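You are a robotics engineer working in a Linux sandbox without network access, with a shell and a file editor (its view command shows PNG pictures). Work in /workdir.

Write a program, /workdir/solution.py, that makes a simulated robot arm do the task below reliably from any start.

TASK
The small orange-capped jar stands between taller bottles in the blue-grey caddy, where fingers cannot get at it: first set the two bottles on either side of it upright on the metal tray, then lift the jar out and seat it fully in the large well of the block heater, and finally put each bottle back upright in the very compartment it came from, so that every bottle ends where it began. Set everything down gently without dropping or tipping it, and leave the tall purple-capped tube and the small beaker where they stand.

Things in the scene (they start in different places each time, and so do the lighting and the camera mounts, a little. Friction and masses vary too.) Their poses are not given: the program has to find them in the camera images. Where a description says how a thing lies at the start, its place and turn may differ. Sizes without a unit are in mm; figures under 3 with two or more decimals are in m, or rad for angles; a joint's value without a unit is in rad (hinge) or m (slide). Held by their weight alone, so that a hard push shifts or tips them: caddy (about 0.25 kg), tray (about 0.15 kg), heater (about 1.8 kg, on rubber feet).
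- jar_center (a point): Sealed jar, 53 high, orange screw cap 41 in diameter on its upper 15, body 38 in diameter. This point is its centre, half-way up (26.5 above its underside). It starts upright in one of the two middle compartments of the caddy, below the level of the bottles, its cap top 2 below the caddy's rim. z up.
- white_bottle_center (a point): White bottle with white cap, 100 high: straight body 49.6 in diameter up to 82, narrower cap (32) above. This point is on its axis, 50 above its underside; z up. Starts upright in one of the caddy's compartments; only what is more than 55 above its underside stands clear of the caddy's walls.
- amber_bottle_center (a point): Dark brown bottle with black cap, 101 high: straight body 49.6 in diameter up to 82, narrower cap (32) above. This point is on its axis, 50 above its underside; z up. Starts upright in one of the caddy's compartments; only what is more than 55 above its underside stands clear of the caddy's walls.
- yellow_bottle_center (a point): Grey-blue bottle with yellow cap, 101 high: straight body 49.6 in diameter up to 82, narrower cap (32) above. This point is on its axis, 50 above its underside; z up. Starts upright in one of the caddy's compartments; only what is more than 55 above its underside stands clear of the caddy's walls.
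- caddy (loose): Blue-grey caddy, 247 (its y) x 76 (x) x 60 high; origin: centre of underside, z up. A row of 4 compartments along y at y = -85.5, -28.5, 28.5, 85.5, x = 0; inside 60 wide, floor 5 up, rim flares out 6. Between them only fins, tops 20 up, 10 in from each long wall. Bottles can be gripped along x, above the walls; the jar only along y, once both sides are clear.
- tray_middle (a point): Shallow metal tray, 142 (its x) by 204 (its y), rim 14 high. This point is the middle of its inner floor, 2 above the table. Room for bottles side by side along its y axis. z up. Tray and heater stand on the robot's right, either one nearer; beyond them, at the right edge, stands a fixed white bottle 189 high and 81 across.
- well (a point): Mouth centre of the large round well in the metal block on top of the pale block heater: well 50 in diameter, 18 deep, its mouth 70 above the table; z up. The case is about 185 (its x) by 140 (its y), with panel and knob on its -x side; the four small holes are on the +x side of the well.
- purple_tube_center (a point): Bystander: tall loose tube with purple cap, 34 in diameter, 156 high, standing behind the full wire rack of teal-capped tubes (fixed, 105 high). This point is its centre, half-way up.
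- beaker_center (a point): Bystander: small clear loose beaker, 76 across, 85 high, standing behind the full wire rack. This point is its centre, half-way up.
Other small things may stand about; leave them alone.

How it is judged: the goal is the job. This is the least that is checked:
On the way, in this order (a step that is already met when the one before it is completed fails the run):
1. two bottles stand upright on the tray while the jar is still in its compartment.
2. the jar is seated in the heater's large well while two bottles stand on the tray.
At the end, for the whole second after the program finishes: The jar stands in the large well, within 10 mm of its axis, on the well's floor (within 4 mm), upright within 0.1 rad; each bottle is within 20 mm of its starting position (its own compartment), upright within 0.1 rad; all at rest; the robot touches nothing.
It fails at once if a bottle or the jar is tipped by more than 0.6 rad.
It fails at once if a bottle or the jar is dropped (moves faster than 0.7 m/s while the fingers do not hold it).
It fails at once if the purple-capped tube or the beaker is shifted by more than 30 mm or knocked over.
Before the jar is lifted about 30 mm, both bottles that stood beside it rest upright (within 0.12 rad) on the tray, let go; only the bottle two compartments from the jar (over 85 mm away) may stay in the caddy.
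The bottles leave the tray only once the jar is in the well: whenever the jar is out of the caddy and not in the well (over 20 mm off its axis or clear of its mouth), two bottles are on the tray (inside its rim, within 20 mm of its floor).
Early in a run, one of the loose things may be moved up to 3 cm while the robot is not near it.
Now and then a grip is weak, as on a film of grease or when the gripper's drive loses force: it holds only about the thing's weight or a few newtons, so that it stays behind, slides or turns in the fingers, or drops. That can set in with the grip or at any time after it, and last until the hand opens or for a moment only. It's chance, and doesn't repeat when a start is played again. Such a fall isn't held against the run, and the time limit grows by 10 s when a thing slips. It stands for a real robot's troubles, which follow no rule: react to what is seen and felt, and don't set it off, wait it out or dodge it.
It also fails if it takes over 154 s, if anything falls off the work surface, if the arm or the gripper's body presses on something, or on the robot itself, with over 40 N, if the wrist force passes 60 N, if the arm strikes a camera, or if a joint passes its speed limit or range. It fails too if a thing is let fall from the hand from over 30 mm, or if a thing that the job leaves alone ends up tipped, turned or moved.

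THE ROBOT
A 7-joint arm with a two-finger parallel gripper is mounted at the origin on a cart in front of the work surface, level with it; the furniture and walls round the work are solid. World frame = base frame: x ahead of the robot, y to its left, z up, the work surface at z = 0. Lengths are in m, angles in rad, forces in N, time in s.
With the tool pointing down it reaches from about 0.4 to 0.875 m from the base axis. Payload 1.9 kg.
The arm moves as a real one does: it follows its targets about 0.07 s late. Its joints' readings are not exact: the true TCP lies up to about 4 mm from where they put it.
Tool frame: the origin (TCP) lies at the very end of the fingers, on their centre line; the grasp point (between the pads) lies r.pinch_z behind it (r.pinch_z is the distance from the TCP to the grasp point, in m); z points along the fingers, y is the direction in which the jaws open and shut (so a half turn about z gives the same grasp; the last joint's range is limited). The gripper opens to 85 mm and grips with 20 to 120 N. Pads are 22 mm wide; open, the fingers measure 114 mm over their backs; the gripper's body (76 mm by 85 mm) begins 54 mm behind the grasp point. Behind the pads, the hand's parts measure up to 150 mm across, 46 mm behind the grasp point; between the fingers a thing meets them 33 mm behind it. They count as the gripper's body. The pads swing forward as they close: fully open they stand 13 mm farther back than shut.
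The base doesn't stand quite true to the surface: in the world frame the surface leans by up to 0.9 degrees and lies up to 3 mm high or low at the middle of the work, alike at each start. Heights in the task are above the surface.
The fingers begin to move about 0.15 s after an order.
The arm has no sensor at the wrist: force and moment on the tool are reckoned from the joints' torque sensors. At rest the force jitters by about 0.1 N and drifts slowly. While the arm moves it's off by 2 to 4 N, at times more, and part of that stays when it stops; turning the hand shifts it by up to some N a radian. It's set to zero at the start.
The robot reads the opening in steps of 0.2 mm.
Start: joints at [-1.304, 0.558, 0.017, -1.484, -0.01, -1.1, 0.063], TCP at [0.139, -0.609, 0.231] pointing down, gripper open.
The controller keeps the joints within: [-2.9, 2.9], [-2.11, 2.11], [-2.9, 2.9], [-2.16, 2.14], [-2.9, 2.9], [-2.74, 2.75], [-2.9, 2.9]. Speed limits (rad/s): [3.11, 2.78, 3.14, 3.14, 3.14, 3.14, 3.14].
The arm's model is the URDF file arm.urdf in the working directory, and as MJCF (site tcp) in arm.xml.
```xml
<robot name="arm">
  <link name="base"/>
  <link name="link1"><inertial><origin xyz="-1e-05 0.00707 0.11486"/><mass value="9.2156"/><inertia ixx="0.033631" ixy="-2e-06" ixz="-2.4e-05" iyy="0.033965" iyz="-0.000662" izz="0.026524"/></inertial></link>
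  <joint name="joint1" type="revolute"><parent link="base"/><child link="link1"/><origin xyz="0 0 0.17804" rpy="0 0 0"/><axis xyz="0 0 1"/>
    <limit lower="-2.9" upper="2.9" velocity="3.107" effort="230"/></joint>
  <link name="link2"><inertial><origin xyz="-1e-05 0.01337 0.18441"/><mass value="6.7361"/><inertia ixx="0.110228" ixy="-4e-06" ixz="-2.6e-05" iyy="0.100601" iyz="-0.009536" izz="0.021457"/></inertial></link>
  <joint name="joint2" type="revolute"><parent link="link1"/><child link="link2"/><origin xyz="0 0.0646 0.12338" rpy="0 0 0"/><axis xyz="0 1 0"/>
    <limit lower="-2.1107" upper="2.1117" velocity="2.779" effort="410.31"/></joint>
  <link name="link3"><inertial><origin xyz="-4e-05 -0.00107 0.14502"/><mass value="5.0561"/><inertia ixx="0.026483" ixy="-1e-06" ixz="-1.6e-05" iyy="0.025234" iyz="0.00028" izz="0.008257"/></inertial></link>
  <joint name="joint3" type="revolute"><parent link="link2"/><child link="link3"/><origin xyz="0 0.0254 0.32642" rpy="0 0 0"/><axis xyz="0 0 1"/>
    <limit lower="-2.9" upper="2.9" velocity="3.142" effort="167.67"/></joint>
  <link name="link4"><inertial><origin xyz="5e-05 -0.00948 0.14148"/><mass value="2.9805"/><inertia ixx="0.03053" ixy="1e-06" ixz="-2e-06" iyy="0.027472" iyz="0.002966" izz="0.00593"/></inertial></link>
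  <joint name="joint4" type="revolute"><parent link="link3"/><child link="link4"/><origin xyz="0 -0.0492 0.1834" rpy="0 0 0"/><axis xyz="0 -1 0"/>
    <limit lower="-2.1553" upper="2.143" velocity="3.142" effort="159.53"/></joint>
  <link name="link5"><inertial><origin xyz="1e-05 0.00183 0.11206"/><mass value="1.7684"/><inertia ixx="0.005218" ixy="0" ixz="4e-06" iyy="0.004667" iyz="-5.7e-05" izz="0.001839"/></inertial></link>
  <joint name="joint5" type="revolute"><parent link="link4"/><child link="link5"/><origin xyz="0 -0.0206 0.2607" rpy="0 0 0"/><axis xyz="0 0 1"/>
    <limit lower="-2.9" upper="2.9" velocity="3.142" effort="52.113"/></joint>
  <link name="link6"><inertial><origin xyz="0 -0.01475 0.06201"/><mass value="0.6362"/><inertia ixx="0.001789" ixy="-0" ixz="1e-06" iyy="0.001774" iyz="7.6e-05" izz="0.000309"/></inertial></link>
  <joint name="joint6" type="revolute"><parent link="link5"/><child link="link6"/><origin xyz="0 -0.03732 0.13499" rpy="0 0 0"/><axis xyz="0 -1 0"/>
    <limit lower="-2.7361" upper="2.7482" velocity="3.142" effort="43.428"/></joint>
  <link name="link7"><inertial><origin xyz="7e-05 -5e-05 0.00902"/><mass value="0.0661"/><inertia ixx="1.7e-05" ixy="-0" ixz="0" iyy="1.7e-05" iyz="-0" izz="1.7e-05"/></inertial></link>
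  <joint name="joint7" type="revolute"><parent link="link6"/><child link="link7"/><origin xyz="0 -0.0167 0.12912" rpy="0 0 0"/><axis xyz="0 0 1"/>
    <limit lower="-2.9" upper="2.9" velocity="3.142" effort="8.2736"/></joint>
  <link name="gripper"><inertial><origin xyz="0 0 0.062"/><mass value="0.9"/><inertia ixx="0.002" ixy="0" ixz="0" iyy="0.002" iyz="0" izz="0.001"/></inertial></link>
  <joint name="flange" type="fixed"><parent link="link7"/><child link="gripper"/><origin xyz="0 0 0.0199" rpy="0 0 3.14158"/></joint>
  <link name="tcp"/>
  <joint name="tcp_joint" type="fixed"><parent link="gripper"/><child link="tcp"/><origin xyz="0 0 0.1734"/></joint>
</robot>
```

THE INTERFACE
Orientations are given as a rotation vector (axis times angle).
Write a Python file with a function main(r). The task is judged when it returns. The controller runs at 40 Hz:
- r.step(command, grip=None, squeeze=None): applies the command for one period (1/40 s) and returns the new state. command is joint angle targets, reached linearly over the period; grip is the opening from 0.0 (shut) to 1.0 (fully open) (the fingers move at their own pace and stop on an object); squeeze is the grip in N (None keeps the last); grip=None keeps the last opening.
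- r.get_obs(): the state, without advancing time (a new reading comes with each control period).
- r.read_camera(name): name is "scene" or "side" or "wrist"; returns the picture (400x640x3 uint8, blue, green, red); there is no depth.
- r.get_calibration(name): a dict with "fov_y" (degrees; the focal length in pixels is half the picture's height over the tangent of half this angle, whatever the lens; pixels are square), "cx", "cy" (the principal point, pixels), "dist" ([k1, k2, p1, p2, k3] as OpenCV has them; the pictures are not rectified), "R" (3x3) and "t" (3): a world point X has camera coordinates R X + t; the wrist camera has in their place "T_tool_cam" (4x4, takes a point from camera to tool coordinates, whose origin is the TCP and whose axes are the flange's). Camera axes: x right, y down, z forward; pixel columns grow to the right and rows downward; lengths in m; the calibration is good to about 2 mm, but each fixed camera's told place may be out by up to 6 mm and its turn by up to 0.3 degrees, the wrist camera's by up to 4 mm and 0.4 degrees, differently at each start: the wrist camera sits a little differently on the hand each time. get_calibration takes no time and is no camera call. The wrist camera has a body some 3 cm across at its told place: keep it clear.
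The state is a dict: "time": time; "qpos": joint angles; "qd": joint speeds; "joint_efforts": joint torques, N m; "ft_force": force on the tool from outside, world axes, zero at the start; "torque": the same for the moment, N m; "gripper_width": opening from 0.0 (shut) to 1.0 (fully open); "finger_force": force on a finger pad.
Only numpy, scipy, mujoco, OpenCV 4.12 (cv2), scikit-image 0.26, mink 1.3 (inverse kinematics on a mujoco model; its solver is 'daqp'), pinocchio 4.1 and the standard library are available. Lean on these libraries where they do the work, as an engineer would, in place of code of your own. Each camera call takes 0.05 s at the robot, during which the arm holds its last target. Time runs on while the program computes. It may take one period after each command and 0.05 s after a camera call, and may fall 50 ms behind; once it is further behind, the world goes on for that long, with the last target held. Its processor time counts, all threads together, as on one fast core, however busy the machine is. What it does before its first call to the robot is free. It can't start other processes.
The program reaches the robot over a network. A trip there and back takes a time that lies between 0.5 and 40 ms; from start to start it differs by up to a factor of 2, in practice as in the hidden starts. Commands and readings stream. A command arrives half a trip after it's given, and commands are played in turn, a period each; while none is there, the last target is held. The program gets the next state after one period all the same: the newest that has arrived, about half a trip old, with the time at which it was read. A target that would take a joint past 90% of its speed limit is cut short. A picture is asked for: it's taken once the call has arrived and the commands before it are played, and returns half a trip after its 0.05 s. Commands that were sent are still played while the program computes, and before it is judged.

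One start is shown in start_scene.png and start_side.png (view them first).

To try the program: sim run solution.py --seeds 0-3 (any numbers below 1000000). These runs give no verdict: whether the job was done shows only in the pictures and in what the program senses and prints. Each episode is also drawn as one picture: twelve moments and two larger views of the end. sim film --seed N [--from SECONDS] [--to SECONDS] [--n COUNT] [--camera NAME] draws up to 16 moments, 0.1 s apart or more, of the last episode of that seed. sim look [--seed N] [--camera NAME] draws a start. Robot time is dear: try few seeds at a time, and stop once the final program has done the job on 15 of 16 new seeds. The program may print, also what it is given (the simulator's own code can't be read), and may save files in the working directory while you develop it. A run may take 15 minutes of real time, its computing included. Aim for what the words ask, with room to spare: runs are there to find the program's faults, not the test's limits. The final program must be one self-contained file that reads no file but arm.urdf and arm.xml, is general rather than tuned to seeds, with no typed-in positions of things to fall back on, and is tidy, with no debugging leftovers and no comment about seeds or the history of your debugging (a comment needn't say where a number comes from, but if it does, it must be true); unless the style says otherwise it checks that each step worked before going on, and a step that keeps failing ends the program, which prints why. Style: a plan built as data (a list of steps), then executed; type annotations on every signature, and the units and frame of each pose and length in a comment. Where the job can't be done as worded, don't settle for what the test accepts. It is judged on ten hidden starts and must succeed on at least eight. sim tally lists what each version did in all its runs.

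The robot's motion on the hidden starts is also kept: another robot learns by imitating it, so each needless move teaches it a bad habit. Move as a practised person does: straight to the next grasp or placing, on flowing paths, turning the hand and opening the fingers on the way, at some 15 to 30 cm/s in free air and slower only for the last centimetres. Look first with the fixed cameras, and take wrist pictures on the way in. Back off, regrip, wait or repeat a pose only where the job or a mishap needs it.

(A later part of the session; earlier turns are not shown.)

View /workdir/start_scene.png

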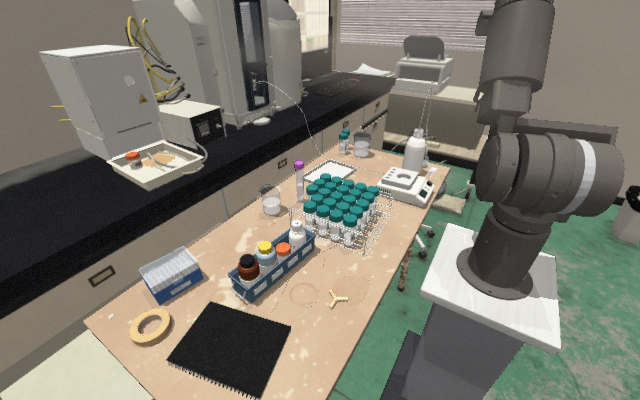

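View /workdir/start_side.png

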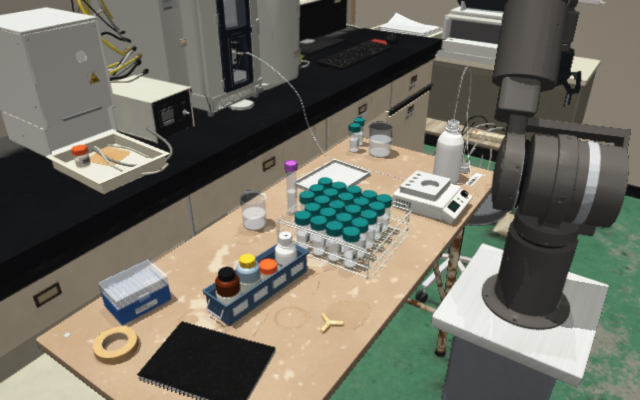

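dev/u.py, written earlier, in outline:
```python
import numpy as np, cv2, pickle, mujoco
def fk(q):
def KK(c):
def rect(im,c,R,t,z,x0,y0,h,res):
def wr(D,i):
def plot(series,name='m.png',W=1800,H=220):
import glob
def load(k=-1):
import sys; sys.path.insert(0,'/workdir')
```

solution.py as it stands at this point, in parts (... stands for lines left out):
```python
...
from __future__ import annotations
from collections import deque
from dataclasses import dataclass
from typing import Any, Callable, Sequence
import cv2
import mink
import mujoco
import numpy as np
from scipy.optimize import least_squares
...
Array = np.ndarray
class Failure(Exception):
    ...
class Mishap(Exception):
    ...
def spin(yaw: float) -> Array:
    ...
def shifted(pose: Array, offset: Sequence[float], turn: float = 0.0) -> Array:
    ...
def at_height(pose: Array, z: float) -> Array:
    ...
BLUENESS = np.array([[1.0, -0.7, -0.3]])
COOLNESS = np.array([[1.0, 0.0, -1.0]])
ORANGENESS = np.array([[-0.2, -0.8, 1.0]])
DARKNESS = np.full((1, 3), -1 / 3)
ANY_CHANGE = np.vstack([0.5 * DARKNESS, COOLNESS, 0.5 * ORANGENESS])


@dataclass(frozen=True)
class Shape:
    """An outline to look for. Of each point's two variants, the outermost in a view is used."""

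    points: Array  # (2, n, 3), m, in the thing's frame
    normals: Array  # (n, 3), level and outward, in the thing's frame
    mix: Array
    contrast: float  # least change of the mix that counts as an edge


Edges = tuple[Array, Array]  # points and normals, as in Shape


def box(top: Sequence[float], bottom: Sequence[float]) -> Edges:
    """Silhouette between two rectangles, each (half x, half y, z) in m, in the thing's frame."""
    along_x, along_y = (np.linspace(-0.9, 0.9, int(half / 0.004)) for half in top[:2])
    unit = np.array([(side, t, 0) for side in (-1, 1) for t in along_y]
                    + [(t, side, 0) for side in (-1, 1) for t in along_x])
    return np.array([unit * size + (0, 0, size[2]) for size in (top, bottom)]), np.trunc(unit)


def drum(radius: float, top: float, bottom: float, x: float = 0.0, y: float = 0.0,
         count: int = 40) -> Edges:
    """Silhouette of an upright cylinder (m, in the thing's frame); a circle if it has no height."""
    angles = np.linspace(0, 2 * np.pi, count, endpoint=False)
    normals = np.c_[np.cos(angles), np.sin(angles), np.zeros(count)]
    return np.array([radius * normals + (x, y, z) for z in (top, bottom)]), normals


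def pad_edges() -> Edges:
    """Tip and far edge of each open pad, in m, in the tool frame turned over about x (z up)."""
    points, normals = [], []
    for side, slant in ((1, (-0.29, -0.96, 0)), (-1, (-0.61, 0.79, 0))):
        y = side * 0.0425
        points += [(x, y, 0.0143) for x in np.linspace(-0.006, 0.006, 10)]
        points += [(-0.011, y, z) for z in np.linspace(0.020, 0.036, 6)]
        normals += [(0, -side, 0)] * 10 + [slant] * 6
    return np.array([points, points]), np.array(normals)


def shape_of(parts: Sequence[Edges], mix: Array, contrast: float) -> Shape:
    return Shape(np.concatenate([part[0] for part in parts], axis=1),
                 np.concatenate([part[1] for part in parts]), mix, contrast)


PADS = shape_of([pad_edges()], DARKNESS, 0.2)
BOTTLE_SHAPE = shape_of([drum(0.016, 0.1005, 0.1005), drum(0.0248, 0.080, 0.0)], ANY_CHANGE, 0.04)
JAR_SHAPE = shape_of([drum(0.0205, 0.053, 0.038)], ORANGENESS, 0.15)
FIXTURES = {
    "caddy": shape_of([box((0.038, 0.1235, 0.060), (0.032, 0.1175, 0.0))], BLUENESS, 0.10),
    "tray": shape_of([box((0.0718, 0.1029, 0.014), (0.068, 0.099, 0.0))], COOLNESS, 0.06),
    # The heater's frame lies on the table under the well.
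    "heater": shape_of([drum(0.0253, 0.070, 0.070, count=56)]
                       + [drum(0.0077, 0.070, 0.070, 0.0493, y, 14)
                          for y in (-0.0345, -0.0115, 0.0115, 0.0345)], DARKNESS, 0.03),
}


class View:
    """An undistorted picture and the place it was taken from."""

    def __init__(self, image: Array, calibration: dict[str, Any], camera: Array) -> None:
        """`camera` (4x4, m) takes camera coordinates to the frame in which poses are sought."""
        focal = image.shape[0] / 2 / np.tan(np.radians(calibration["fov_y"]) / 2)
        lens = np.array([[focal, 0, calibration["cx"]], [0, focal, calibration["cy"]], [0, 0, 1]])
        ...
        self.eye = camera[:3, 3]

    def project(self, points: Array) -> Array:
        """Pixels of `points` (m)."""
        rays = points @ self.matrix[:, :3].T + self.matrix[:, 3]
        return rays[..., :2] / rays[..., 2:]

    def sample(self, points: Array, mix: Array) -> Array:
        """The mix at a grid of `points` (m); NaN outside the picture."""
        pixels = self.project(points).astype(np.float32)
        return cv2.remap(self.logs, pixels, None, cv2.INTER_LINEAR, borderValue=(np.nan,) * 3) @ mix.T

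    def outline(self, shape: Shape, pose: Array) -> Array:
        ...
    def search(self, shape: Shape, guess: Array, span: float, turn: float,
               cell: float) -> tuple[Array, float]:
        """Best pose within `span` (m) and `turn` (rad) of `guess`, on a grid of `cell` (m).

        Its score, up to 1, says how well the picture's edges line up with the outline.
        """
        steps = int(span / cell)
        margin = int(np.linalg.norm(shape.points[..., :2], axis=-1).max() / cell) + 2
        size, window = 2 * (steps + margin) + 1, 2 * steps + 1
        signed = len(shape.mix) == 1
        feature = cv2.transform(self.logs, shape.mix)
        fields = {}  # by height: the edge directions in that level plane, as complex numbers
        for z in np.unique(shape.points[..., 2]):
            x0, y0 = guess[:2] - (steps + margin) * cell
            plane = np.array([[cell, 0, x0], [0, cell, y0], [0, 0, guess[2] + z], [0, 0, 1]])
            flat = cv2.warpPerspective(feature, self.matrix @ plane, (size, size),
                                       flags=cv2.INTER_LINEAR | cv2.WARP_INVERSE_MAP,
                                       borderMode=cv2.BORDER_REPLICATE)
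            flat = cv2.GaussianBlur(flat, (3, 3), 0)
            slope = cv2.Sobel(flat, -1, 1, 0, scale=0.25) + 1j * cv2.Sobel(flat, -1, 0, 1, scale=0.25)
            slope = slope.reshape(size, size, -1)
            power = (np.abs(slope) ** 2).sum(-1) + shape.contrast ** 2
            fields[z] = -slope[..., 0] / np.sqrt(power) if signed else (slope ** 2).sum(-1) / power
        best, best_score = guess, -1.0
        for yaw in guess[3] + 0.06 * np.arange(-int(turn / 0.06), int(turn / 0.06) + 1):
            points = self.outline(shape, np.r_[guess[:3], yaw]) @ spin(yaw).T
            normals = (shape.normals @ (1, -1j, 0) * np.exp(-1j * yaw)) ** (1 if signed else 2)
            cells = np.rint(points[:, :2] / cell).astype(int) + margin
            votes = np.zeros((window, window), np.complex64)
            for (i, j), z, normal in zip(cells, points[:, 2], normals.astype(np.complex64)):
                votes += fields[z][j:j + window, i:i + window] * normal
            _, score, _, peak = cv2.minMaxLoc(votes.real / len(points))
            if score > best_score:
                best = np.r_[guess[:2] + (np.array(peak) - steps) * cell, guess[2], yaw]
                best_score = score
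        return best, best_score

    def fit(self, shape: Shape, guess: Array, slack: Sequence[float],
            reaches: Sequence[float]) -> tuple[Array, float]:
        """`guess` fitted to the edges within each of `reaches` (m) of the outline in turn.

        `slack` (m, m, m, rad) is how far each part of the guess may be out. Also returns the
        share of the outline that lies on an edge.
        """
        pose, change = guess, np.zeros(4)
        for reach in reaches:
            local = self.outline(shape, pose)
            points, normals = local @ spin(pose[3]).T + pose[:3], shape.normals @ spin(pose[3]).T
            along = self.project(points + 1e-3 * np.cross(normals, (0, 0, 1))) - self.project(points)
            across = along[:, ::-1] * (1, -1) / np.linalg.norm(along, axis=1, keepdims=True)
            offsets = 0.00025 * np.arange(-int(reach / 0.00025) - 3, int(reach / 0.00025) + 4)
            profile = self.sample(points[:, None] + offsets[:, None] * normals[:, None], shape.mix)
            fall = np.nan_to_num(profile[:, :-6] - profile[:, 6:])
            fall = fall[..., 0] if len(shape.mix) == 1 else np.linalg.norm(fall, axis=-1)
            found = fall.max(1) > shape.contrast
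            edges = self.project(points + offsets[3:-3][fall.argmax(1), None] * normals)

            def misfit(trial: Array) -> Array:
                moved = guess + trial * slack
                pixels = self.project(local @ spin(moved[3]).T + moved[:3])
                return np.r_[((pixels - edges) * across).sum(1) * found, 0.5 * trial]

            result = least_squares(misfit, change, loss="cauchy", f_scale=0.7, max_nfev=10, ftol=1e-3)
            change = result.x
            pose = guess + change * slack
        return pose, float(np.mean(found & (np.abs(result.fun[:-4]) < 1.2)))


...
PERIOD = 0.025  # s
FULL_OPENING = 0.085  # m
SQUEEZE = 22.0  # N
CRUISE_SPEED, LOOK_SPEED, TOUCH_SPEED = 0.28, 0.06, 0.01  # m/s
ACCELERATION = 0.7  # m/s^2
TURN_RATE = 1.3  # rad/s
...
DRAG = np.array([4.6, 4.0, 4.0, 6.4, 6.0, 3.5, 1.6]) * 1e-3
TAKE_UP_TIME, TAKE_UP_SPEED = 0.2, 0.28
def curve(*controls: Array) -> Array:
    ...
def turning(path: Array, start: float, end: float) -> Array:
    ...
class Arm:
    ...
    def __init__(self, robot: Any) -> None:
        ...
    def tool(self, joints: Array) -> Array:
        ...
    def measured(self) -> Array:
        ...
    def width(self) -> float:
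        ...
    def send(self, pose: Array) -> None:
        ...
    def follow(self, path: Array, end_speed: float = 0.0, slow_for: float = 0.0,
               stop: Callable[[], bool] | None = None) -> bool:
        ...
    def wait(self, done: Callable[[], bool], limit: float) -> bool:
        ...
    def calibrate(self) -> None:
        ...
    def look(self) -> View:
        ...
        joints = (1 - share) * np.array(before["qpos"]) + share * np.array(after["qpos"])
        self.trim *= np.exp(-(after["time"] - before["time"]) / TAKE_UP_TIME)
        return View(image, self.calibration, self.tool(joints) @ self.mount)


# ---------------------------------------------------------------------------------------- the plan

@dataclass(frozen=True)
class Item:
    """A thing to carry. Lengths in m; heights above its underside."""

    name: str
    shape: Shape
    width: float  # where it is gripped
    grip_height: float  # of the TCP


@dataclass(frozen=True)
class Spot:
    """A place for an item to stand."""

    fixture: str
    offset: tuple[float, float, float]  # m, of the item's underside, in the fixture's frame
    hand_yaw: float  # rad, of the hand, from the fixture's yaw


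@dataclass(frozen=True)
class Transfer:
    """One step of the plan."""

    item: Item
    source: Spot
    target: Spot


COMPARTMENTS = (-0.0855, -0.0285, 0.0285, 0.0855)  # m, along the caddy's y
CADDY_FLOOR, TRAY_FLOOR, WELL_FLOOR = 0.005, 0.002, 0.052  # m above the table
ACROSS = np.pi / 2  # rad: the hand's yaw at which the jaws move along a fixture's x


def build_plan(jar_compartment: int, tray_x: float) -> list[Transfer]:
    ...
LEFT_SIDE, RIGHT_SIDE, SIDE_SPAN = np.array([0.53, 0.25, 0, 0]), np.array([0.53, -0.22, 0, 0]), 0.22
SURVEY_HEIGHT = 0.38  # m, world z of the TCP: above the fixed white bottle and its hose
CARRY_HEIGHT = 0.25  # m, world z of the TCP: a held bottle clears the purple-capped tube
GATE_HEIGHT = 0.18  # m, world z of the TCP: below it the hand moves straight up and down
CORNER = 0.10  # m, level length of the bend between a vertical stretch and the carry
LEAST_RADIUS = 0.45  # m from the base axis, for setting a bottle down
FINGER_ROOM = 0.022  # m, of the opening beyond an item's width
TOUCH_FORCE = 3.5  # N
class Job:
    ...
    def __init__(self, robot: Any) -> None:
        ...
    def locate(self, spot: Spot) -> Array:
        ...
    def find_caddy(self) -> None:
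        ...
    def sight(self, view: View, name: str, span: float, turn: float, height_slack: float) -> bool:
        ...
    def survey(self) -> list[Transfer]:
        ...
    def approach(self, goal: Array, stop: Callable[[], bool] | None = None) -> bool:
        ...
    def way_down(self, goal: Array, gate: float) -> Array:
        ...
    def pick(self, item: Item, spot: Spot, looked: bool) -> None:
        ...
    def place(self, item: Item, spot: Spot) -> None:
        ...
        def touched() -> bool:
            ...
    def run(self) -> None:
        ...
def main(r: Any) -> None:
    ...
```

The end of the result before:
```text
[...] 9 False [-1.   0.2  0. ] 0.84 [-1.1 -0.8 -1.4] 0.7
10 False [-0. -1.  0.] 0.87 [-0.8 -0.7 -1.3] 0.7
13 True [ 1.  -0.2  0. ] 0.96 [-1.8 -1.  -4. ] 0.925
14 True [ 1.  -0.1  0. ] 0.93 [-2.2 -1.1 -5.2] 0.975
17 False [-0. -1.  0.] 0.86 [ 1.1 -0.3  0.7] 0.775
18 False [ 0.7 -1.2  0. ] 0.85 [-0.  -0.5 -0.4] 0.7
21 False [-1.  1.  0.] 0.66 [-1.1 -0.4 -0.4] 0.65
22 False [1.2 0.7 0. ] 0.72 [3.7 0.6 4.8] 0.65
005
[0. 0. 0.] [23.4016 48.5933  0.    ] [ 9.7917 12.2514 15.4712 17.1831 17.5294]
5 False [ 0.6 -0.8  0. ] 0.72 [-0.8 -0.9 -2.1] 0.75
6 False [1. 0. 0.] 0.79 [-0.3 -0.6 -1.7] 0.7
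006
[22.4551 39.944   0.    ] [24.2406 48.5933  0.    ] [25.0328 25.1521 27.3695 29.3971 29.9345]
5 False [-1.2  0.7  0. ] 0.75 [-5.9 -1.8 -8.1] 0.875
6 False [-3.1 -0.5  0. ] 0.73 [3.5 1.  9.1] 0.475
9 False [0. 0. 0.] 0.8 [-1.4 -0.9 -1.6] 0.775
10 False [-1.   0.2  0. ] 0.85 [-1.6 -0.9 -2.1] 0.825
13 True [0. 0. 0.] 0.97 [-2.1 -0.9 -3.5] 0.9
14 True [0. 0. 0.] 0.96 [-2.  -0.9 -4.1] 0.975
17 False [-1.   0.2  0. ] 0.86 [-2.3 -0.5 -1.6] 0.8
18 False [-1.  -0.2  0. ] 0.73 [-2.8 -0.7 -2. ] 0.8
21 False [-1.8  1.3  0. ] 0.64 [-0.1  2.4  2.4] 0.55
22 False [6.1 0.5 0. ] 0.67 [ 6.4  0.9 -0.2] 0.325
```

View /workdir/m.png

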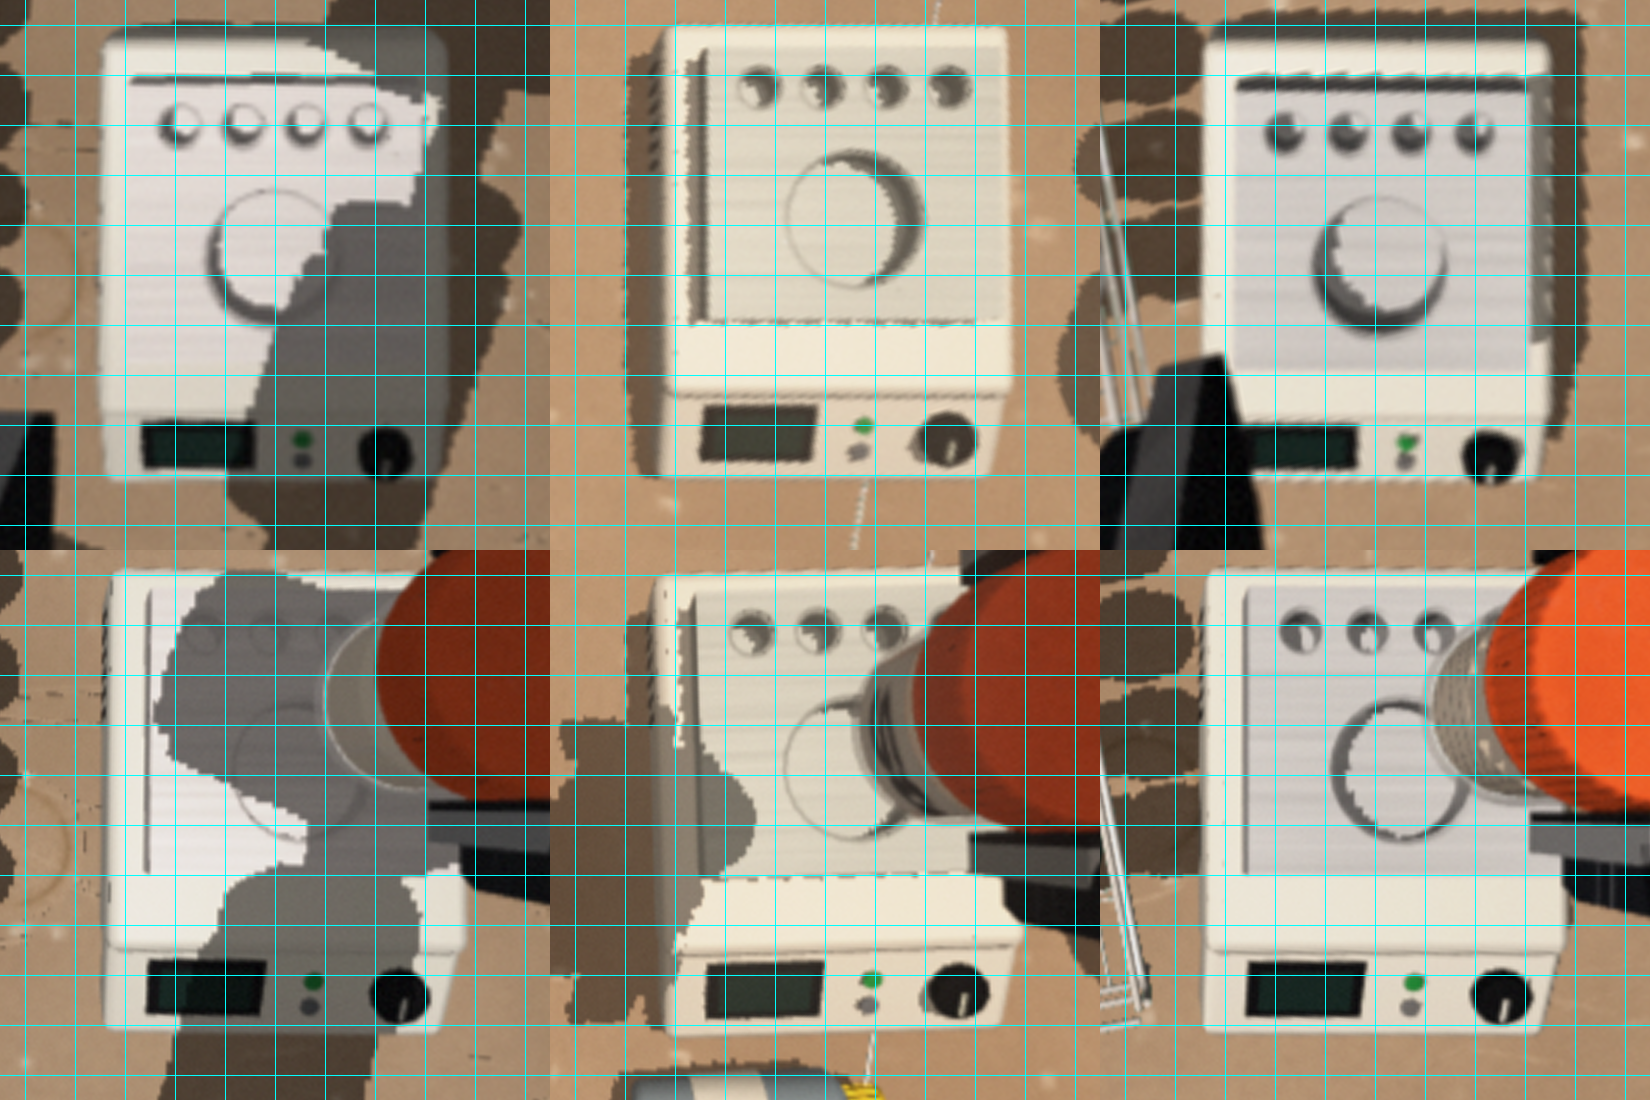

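```bash
cd /workdir; cp solution.py dev/sol_v1.py; python - <<'E'
s=open('solution.py').read()

# ---- shapes
a=s.index("def pad_edges");b=s.index("def pad_edges")
s=s[:a]+'''def overruns(top: Sequence[float], bottom: Sequence[float]) -> Edges:
    """Where the long sides of that box would run on past its ends: edges there count against it."""
    unit = np.array([(side, end * t, 0) for side in (-1, 1) for end in (-1, 1)
                     for t in np.linspace(1.08, 1.35, 6)])
    return (np.array([unit * size + (0, 0, size[2]) for size in (top, bottom)]), unit * (-1, 0, 0))


'''+s[b:]
s=s.replace('''def box(top: Sequence[float], bottom: Sequence[float]) -> Edges:
    """Silhouette between two rectangles, each (half x, half y, z) in m, in the thing's frame."""''','''def box(top: Sequence[float], bottom: Sequence[float], x: float = 0.0, y: float = 0.0) -> Edges:
    """Silhouette between two rectangles about (x, y), each (half x, half y, z); m, thing's frame."""''')
s=s.replace("    return np.array([unit * size + (0, 0, size[2]) for size in (top, bottom)]), np.trunc(unit)","    return np.array([unit * size + (x, y, size[2]) for size in (top, bottom)]), np.trunc(unit)")
s=s.replace("    return (np.array([unit * size + (0, 0, size[2]) for size in (top, bottom)]), unit * (-1, 0, 0))","    return np.array([unit * size + (0, 0, size[2]) for size in (top, bottom)]), unit * (-1, 0, 0)")
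a=s.index("PADS = shape_of");b=s.index("class View")
s=s[:a]+'''@dataclass(frozen=True)
class Fixture:
    """How to find something that items stand in."""

    rough: Shape  # to search for
    fine: Shape  # to fit
    cell: float  # m, of the search grid


CADDY_BOX = (0.038, 0.1235, 0.060), (0.032, 0.1175, 0.0)
TRAY_RIM = shape_of([box((0.0718, 0.1029, 0.014), (0.068, 0.099, 0.0))], COOLNESS, 0.06)
# The heater's frame lies on the table under the well.
HEATER_HOLES = [drum(0.0253, 0.070, 0.070, count=56)] + [
    drum(0.0077, 0.070, 0.070, 0.0493, y, 14) for y in (-0.0345, -0.0115, 0.0115, 0.0345)]
HEATER_PANEL = [box((0.011, 0.023, 0.033), (0.011, 0.023, 0.033), -0.085, 0.028),
                drum(0.0115, 0.042, 0.033, -0.087, -0.047, 20)]
FIXTURES = {
    "caddy": Fixture(shape_of([box(*CADDY_BOX), overruns(*CADDY_BOX)], BLUENESS, 0.2),
                     shape_of([box(*CADDY_BOX)], BLUENESS, 0.1), 0.004),
    "tray": Fixture(TRAY_RIM, TRAY_RIM, 0.004),
    "heater": Fixture(shape_of(HEATER_HOLES + 2 * HEATER_PANEL, DARKNESS, 0.03),
                      shape_of(HEATER_HOLES, DARKNESS, 0.03), 0.002),
}
PADS = shape_of([pad_edges()], DARKNESS, 0.2)
BOTTLE_SHAPE = shape_of([drum(0.016, 0.1005, 0.1005), drum(0.0248, 0.080, 0.0)], ANY_CHANGE, 0.02)
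JAR_SHAPE = shape_of([drum(0.020, 0.053, 0.038)], ORANGENESS, 0.15)


'''+s[b:]
s=s.replace('''    def sample(self''','''    def hide(self, points: Array) -> None:
        """Blank out what lies within the hull of `points` (m)."""
        hull = cv2.convexHull(np.rint(self.project(points.reshape(-1, 3))).astype(np.int32))
        cv2.fillConvexPoly(self.logs, hull, (np.nan,) * 3)

    def sample(self''')
s=s.replace("NaN outside the picture.","NaN where nothing is seen.")
s=s.replace("borderMode=cv2.BORDER_REPLICATE)","borderValue=(np.nan,) * 3)")
s=s.replace("slope = slope.reshape(size, size, -1)","slope = np.nan_to_num(slope).reshape(size, size, -1)")
s=s.replace('''        share of the outline that lies on an edge.''','''        share of the outline in sight (counted as no less than half) that lies on an edge.''')
s=s.replace('''        return pose, float(np.mean(found & (np.abs(result.fun[:-4]) < 1.2)))''','''        in_sight = max(np.isfinite(profile).all((1, 2)).sum(), len(found) / 2)
        return pose, float(np.sum(found & (np.abs(result.fun[:-4]) < 1.2)) / in_sight)''')
s=s.replace("found = fall.max(1) > shape.contrast","found = (fall.max(1) > shape.contrast) & np.isfinite(profile).all((1, 2))")
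open('solution.py','w').write(s)
E
cat >> dev/u.py <<'E'
def hidef(v,T,a):
    h=a['gripper_width']*.085/2
    for side in (-1,1):
        P=np.array([(x,side*y,z) for x in (-.012,.014) for y,z in ((h,-.002),(h+.012,-.002),(h,-.06),(.075,-.06))]);v.hide(P@T[:3,:3].T+T[:3,3])
E
cat > dev/g.py <<'E'
from u import *
from solution import *
import time
out=[]
for f in sorted(glob.glob('fx/*'))+['002','003','004','005','006']:
    if f[0]=='f': d=pickle.load(open(f,'rb'))
    else: D=load(f);d={n:(D['cal'][n],D['pics'][i][1]) for i,n in enumerate(('scene','side'))}
    r=[]
    for n in d:
        c,im=d[n];T=np.vstack([np.c_[c['R'],c['t']],(0,0,0,1)]);v=View(im,c,np.linalg.inv(T));p,s=v.search(FIXTURES['caddy'].rough,LEFT_SIDE,.22,.9,.005);r+=[p,round(s,2)]
    im=im.copy()
    for q in v.project(v.outline(FIXTURES['caddy'].fine,p)@spin(p[3]).T+p[:3]): cv2.circle(im,tuple(q.astype(int)),1,(0,0,255),-1)
    out.append(im[150:350,130:380]);print(f,r)
out.append(0*out[0]);cv2.imwrite('m.png',np.vstack([np.hstack(out[i:i+6]) for i in (0,6,12)]))
rng=np.random.default_rng(0);out=[]
for k in ('002','003','004','005','006'):
    D=load(k);print(k);n=len(D['pics'])
    for i,name in ((3,'tray'),(3,'heater'),(4,'caddy'),(6,'tray'),(8,'caddy'),(10,'tray'),(12,'caddy'),(14,'heater'),(16,'tray'),(18,'caddy'),(20,'tray'),(22,'caddy')):
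        if i>=n-1: continue
        v,T,a=wview(D,i);hidef(v,T,a)
        if a['finger_force']>5:
            jar=a['gripper_width']<.5;v.hide((np.concatenate([JAR_SHAPE.points,JAR_SHAPE.points*[1,1,0]]) if jar else BOTTLE_SHAPE.points)*[1.1,1.1,1]+T[:3,3]-[0,0,.027 if jar else .061])
        F=FIXTURES[name];ref=D['pics'][5][5][name] if name=='caddy' else D['pics'][i+1][5][name];R=[]
        for j in range(1 if i==3 else 8):
            g=RIGHT_SIDE if i==3 else ref+np.r_[.03*np.cos(j*.785),.03*np.sin(j*.785),0,rng.uniform(-.05,.05)]
            t0=time.process_time();p,s=v.search(F.rough,g,*((.22,.45) if i==3 else (.045,.13)),F.cell);p2,f=v.fit(F.fine,p,(.01,.01,0,.1),(.005,.002));R.append(np.r_[(p2-ref)[[0,1,3]]*1e3,s,f,time.process_time()-t0])
        R=np.array(R);print(i,name,R.min(0).round(2),R.max(0).round(2))
        if k=='002': out.append(np.nan_to_num(np.exp(v.logs)-12,nan=255).astype('u1')[::2,::2])
cv2.imwrite('m0.png',np.vstack([np.hstack(out[i:i+4]) for i in (0,4,8)]))
E
python dev/g.py
```

View /workdir/m.png

View /workdir/m0.png

```text
fx/45893548.pkl [array([0.56, 0.31, 0.  , 0.  ]), 0.42, array([0.57, 0.3 , 0.  , 0.  ]), 0.45]
fx/45956925.pkl [array([0.5 , 0.29, 0.  , 0.18]), 0.47, array([0.5 , 0.29, 0.  , 0.18]), 0.52]
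fx/46016210.pkl [array([ 0.53,  0.29,  0.  , -0.54]), 0.43, array([ 0.53 ,  0.295,  0.   , -0.54 ]), 0.49]
fx/46331274.pkl [array([ 0.485,  0.295,  0.   , -0.12 ]), 0.4, array([ 0.49 ,  0.305,  0.   , -0.12 ]), 0.41]
fx/46821863.pkl [array([ 0.56,  0.3 ,  0.  , -0.48]), 0.43, array([ 0.575,  0.295,  0.   , -0.48 ]), 0.46]
fx/46972201.pkl [array([ 0.485,  0.3  ,  0.   , -0.06 ]), 0.42, array([ 0.495,  0.3  ,  0.   , -0.06 ]), 0.46]
fx/47051990.pkl [array([ 0.52,  0.31,  0.  , -0.18]), 0.37, array([ 0.515,  0.315,  0.   , -0.18 ]), 0.36]
fx/47610285.pkl [array([ 0.51,  0.29,  0.  , -0.36]), 0.4, array([ 0.495,  0.3  ,  0.   , -0.42 ]), 0.45]
fx/48086739.pkl [array([ 0.545,  0.295,  0.   , -0.06 ]), 0.39, array([ 0.545,  0.3  ,  0.   , -0.06 ]), 0.45]
fx/48176155.pkl [array([ 0.535,  0.295,  0.   , -0.18 ]), 0.41, array([ 0.54 ,  0.295,  0.   , -0.24 ]), 0.43]
fx/48947181.pkl [array([ 0.51 ,  0.305,  0.   , -0.48 ]), 0.42, array([ 0.505,  0.295,  0.   , -0.48 ]), 0.5]
fx/49111007.pkl [array([0.535, 0.275, 0.   , 0.24 ]), 0.35, array([0.535, 0.275, 0.   , 0.24 ]), 0.39]
002 [array([ 0.515,  0.265,  0.   , -0.3  ]), 0.38, array([ 0.51 ,  0.275,  0.   , -0.36 ]), 0.45]
003 [array([0.585, 0.285, 0.   , 0.54 ]), 0.41, array([0.585, 0.28 , 0.   , 0.54 ]), 0.44]
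004 [array([0.45 , 0.285, 0.   , 0.3  ]), 0.38, array([0.445, 0.28 , 0.   , 0.24 ]), 0.4]
005 [array([ 0.575,  0.275,  0.   , -0.6  ]), 0.41, array([ 0.57,  0.28,  0.  , -0.6 ]), 0.48]
006 [array([ 0.485,  0.275,  0.   , -0.24 ]), 0.39, array([ 0.495,  0.28 ,  0.   , -0.24 ]), 0.39]
002
3 tray [ 0.3  -0.09 -5.41  0.76  1.    0.02] [ 0.3  -0.09 -5.41  0.76  1.    0.02]
3 heater [-1.3  -0.09  0.38  0.71  0.94  0.1 ] [-1.3  -0.09  0.38  0.71  0.94  0.1 ]
4 caddy [-0.06 -0.08 -0.6   0.6   0.96  0.01] [ 0.   -0.   -0.05  0.65  0.96  0.01]
6 tray [ 0.06 -1.01 -2.05  0.73  0.94  0.01] [ 0.17 -0.92 -0.24  0.74  1.    0.01]
8 caddy [-0.27  0.01  0.69  0.44  1.    0.01] [-0.25  0.13  1.39  0.45  1.    0.01]
10 tray [ 0.09 -1.03  1.32  0.47  0.98  0.01] [ 0.34 -0.92  1.95  0.48  1.    0.01]
12 caddy [0.03 2.72 6.31 0.49 0.81 0.01] [0.1  2.79 7.23 0.57 0.88 0.01]
14 heater [ 0.1  -0.04  2.87  0.51  0.83  0.01] [0.21 0.01 4.73 0.56 0.88 0.01]
16 tray [-0.08 -0.86 -0.2   0.73  0.8   0.01] [-0.02 -0.79  1.06  0.81  0.83  0.01]
18 caddy [-20.96 -69.61   0.1    0.36   0.81   0.01] [-0.12  0.15  1.01  0.37  1.    0.01]
20 tray [-0.12 -0.92 -1.41  0.91  0.84  0.01] [-0.04 -0.83 -0.65  0.93  0.86  0.01]
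22 caddy [ 0.51 -0.05 -0.49  0.33  1.    0.01] [0.55 0.01 0.02 0.35 1.   0.01]
003
3 tray [-0.31 -0.02 -3.29  0.78  1.    0.02] [-0.31 -0.02 -3.29  0.78  1.    0.02]
3 heater [ 0.18 -0.68  1.58  0.87  0.85  0.1 ] [ 0.18 -0.68  1.58  0.87  0.85  0.1 ]
4 caddy [-0.02 -0.05 -0.03  0.62  0.95  0.01] [0.02 0.02 0.38 0.66 0.95 0.01]
6 tray [-0.05 -0.07 -1.11  0.61  1.    0.01] [ 0.    0.02 -0.17  0.62  1.    0.01]
8 caddy [-0.55 -0.37 -1.02  0.5   1.    0.01] [-0.49 -0.31 -0.34  0.54  1.    0.01]
10 tray [-0.02 -0.05  0.08  0.43  0.98  0.01] [0.01 0.03 0.93 0.45 0.98 0.01]
12 caddy [-2.1   0.64  0.87  0.55  0.97  0.01] [-2.06  0.68  1.5   0.59  0.99  0.01]
14 heater [-0.04 -0.23 38.73  0.45  0.86  0.01] [ 0.06 -0.13 40.24  0.54  0.92  0.01]
16 tray [-0.05 -0.04 -0.65  0.78  0.97  0.01] [-0.01 -0.   -0.05  0.8   0.97  0.01]
004
3 tray [-0.    0.16 -2.02  0.82  1.    0.02] [-0.    0.16 -2.02  0.82  1.    0.02]
3 heater [-0.02  0.01  0.54  0.61  0.92  0.1 ] [-0.02  0.01  0.54  0.61  0.92  0.1 ]
4 caddy [-0.02 -0.08 -0.43  0.61  0.97  0.01] [0.02 0.01 0.12 0.67 0.97 0.01]
6 tray [-0.   -0.06  1.06  0.65  1.    0.01] [0.03 0.05 1.87 0.67 1.   0.01]
8 caddy [-0.09 -0.18 -1.1   0.55  1.    0.01] [-0.05 -0.15 -0.66  0.57  1.    0.01]
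10 tray [-0.11 -0.05 -1.46  0.43  0.98  0.01] [-0.05 -0.02 -0.29  0.45  0.98  0.01]
12 caddy [-0.91  1.88  1.25  0.57  0.97  0.01] [-0.88  1.94  1.89  0.62  0.99  0.01]
14 heater [ 0.2  -0.13  6.72  0.41  0.78  0.01] [ 0.26 -0.02  9.32  0.45  0.82  0.01]
16 tray [0.04 0.02 0.76 0.78 0.96 0.01] [0.06 0.06 1.13 0.8  0.96 0.01]
18 caddy [-10.43  -4.6   -1.52   0.33   1.     0.01] [ 1.08 41.29 -0.16  0.35  1.    0.01]
20 tray [-0.04 -0.   -0.77  0.91  1.    0.01] [ 0.01  0.05 -0.22  0.92  1.    0.01]
22 caddy [ 0.15 -0.43 -3.88  0.17  0.62  0.01] [ 0.51 -0.32  0.9   0.19  0.64  0.01]
005
3 tray [-0.35  0.6  -1.14  0.98  0.99  0.02] [-0.35  0.6  -1.14  0.98  0.99  0.02]
3 heater [-2.09 -0.   -0.54  0.73  0.96  0.1 ] [-2.09 -0.   -0.54  0.73  0.96  0.1 ]
4 caddy [-0.05 -0.05 -0.09  0.58  0.91  0.01] [0.02 0.07 0.31 0.62 0.91 0.01]
6 tray [-0.03 -0.12 -1.01  0.7   1.    0.01] [-0.   -0.07 -0.33  0.72  1.    0.01]
8 caddy [-4.33 -5.98 -0.78  0.48  0.88  0.01] [19.91 30.45  0.05  0.51  1.    0.01]
006
3 tray [-0.46  0.18 -0.04  0.96  1.    0.02] [-0.46  0.18 -0.04  0.96  1.    0.02]
3 heater [-0.9  -0.06 -0.56  0.81  0.95  0.09] [-0.9  -0.06 -0.56  0.81  0.95  0.09]
4 caddy [-0.04 -0.06 -0.81  0.64  0.95  0.01] [ 0.01  0.01 -0.11  0.7   0.96  0.01]
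6 tray [-0.01 -0.12 -0.14  0.7   1.    0.01] [ 0.04 -0.03  0.27  0.72  1.    0.01]
8 caddy [-0.32 -0.27 -0.95  0.44  1.    0.01] [-0.25 -0.16 -0.16  0.45  1.    0.01]
10 tray [-0.16 -0.04 -2.36  0.46  1.    0.01] [-0.05  0.04 -0.93  0.47  1.    0.01]
12 caddy [-1.87  0.12 -0.15  0.46  0.71  0.01] [-1.79  0.22  0.96  0.56  0.76  0.01]
14 heater [ 0.09 -0.02  5.35  0.65  0.93  0.01] [0.19 0.01 8.08 0.69 0.97 0.01]
16 tray [-0.01 -0.02 -0.81  0.85  0.94  0.01] [0.02 0.07 0.19 0.88 0.94 0.01]
18 caddy [-18.3  -71.09  -0.58   0.36   0.79   0.01] [ -3.79 -14.05  -0.06   0.38   0.94   0.01]
20 tray [ 0.   -0.04  0.03  0.93  0.99  0.01] [0.03 0.01 0.46 0.94 1.   0.01]
22 caddy [ 0.08  0.04 -1.13  0.35  0.91  0.01] [0.68 2.34 0.09 0.36 1.   0.01]
```

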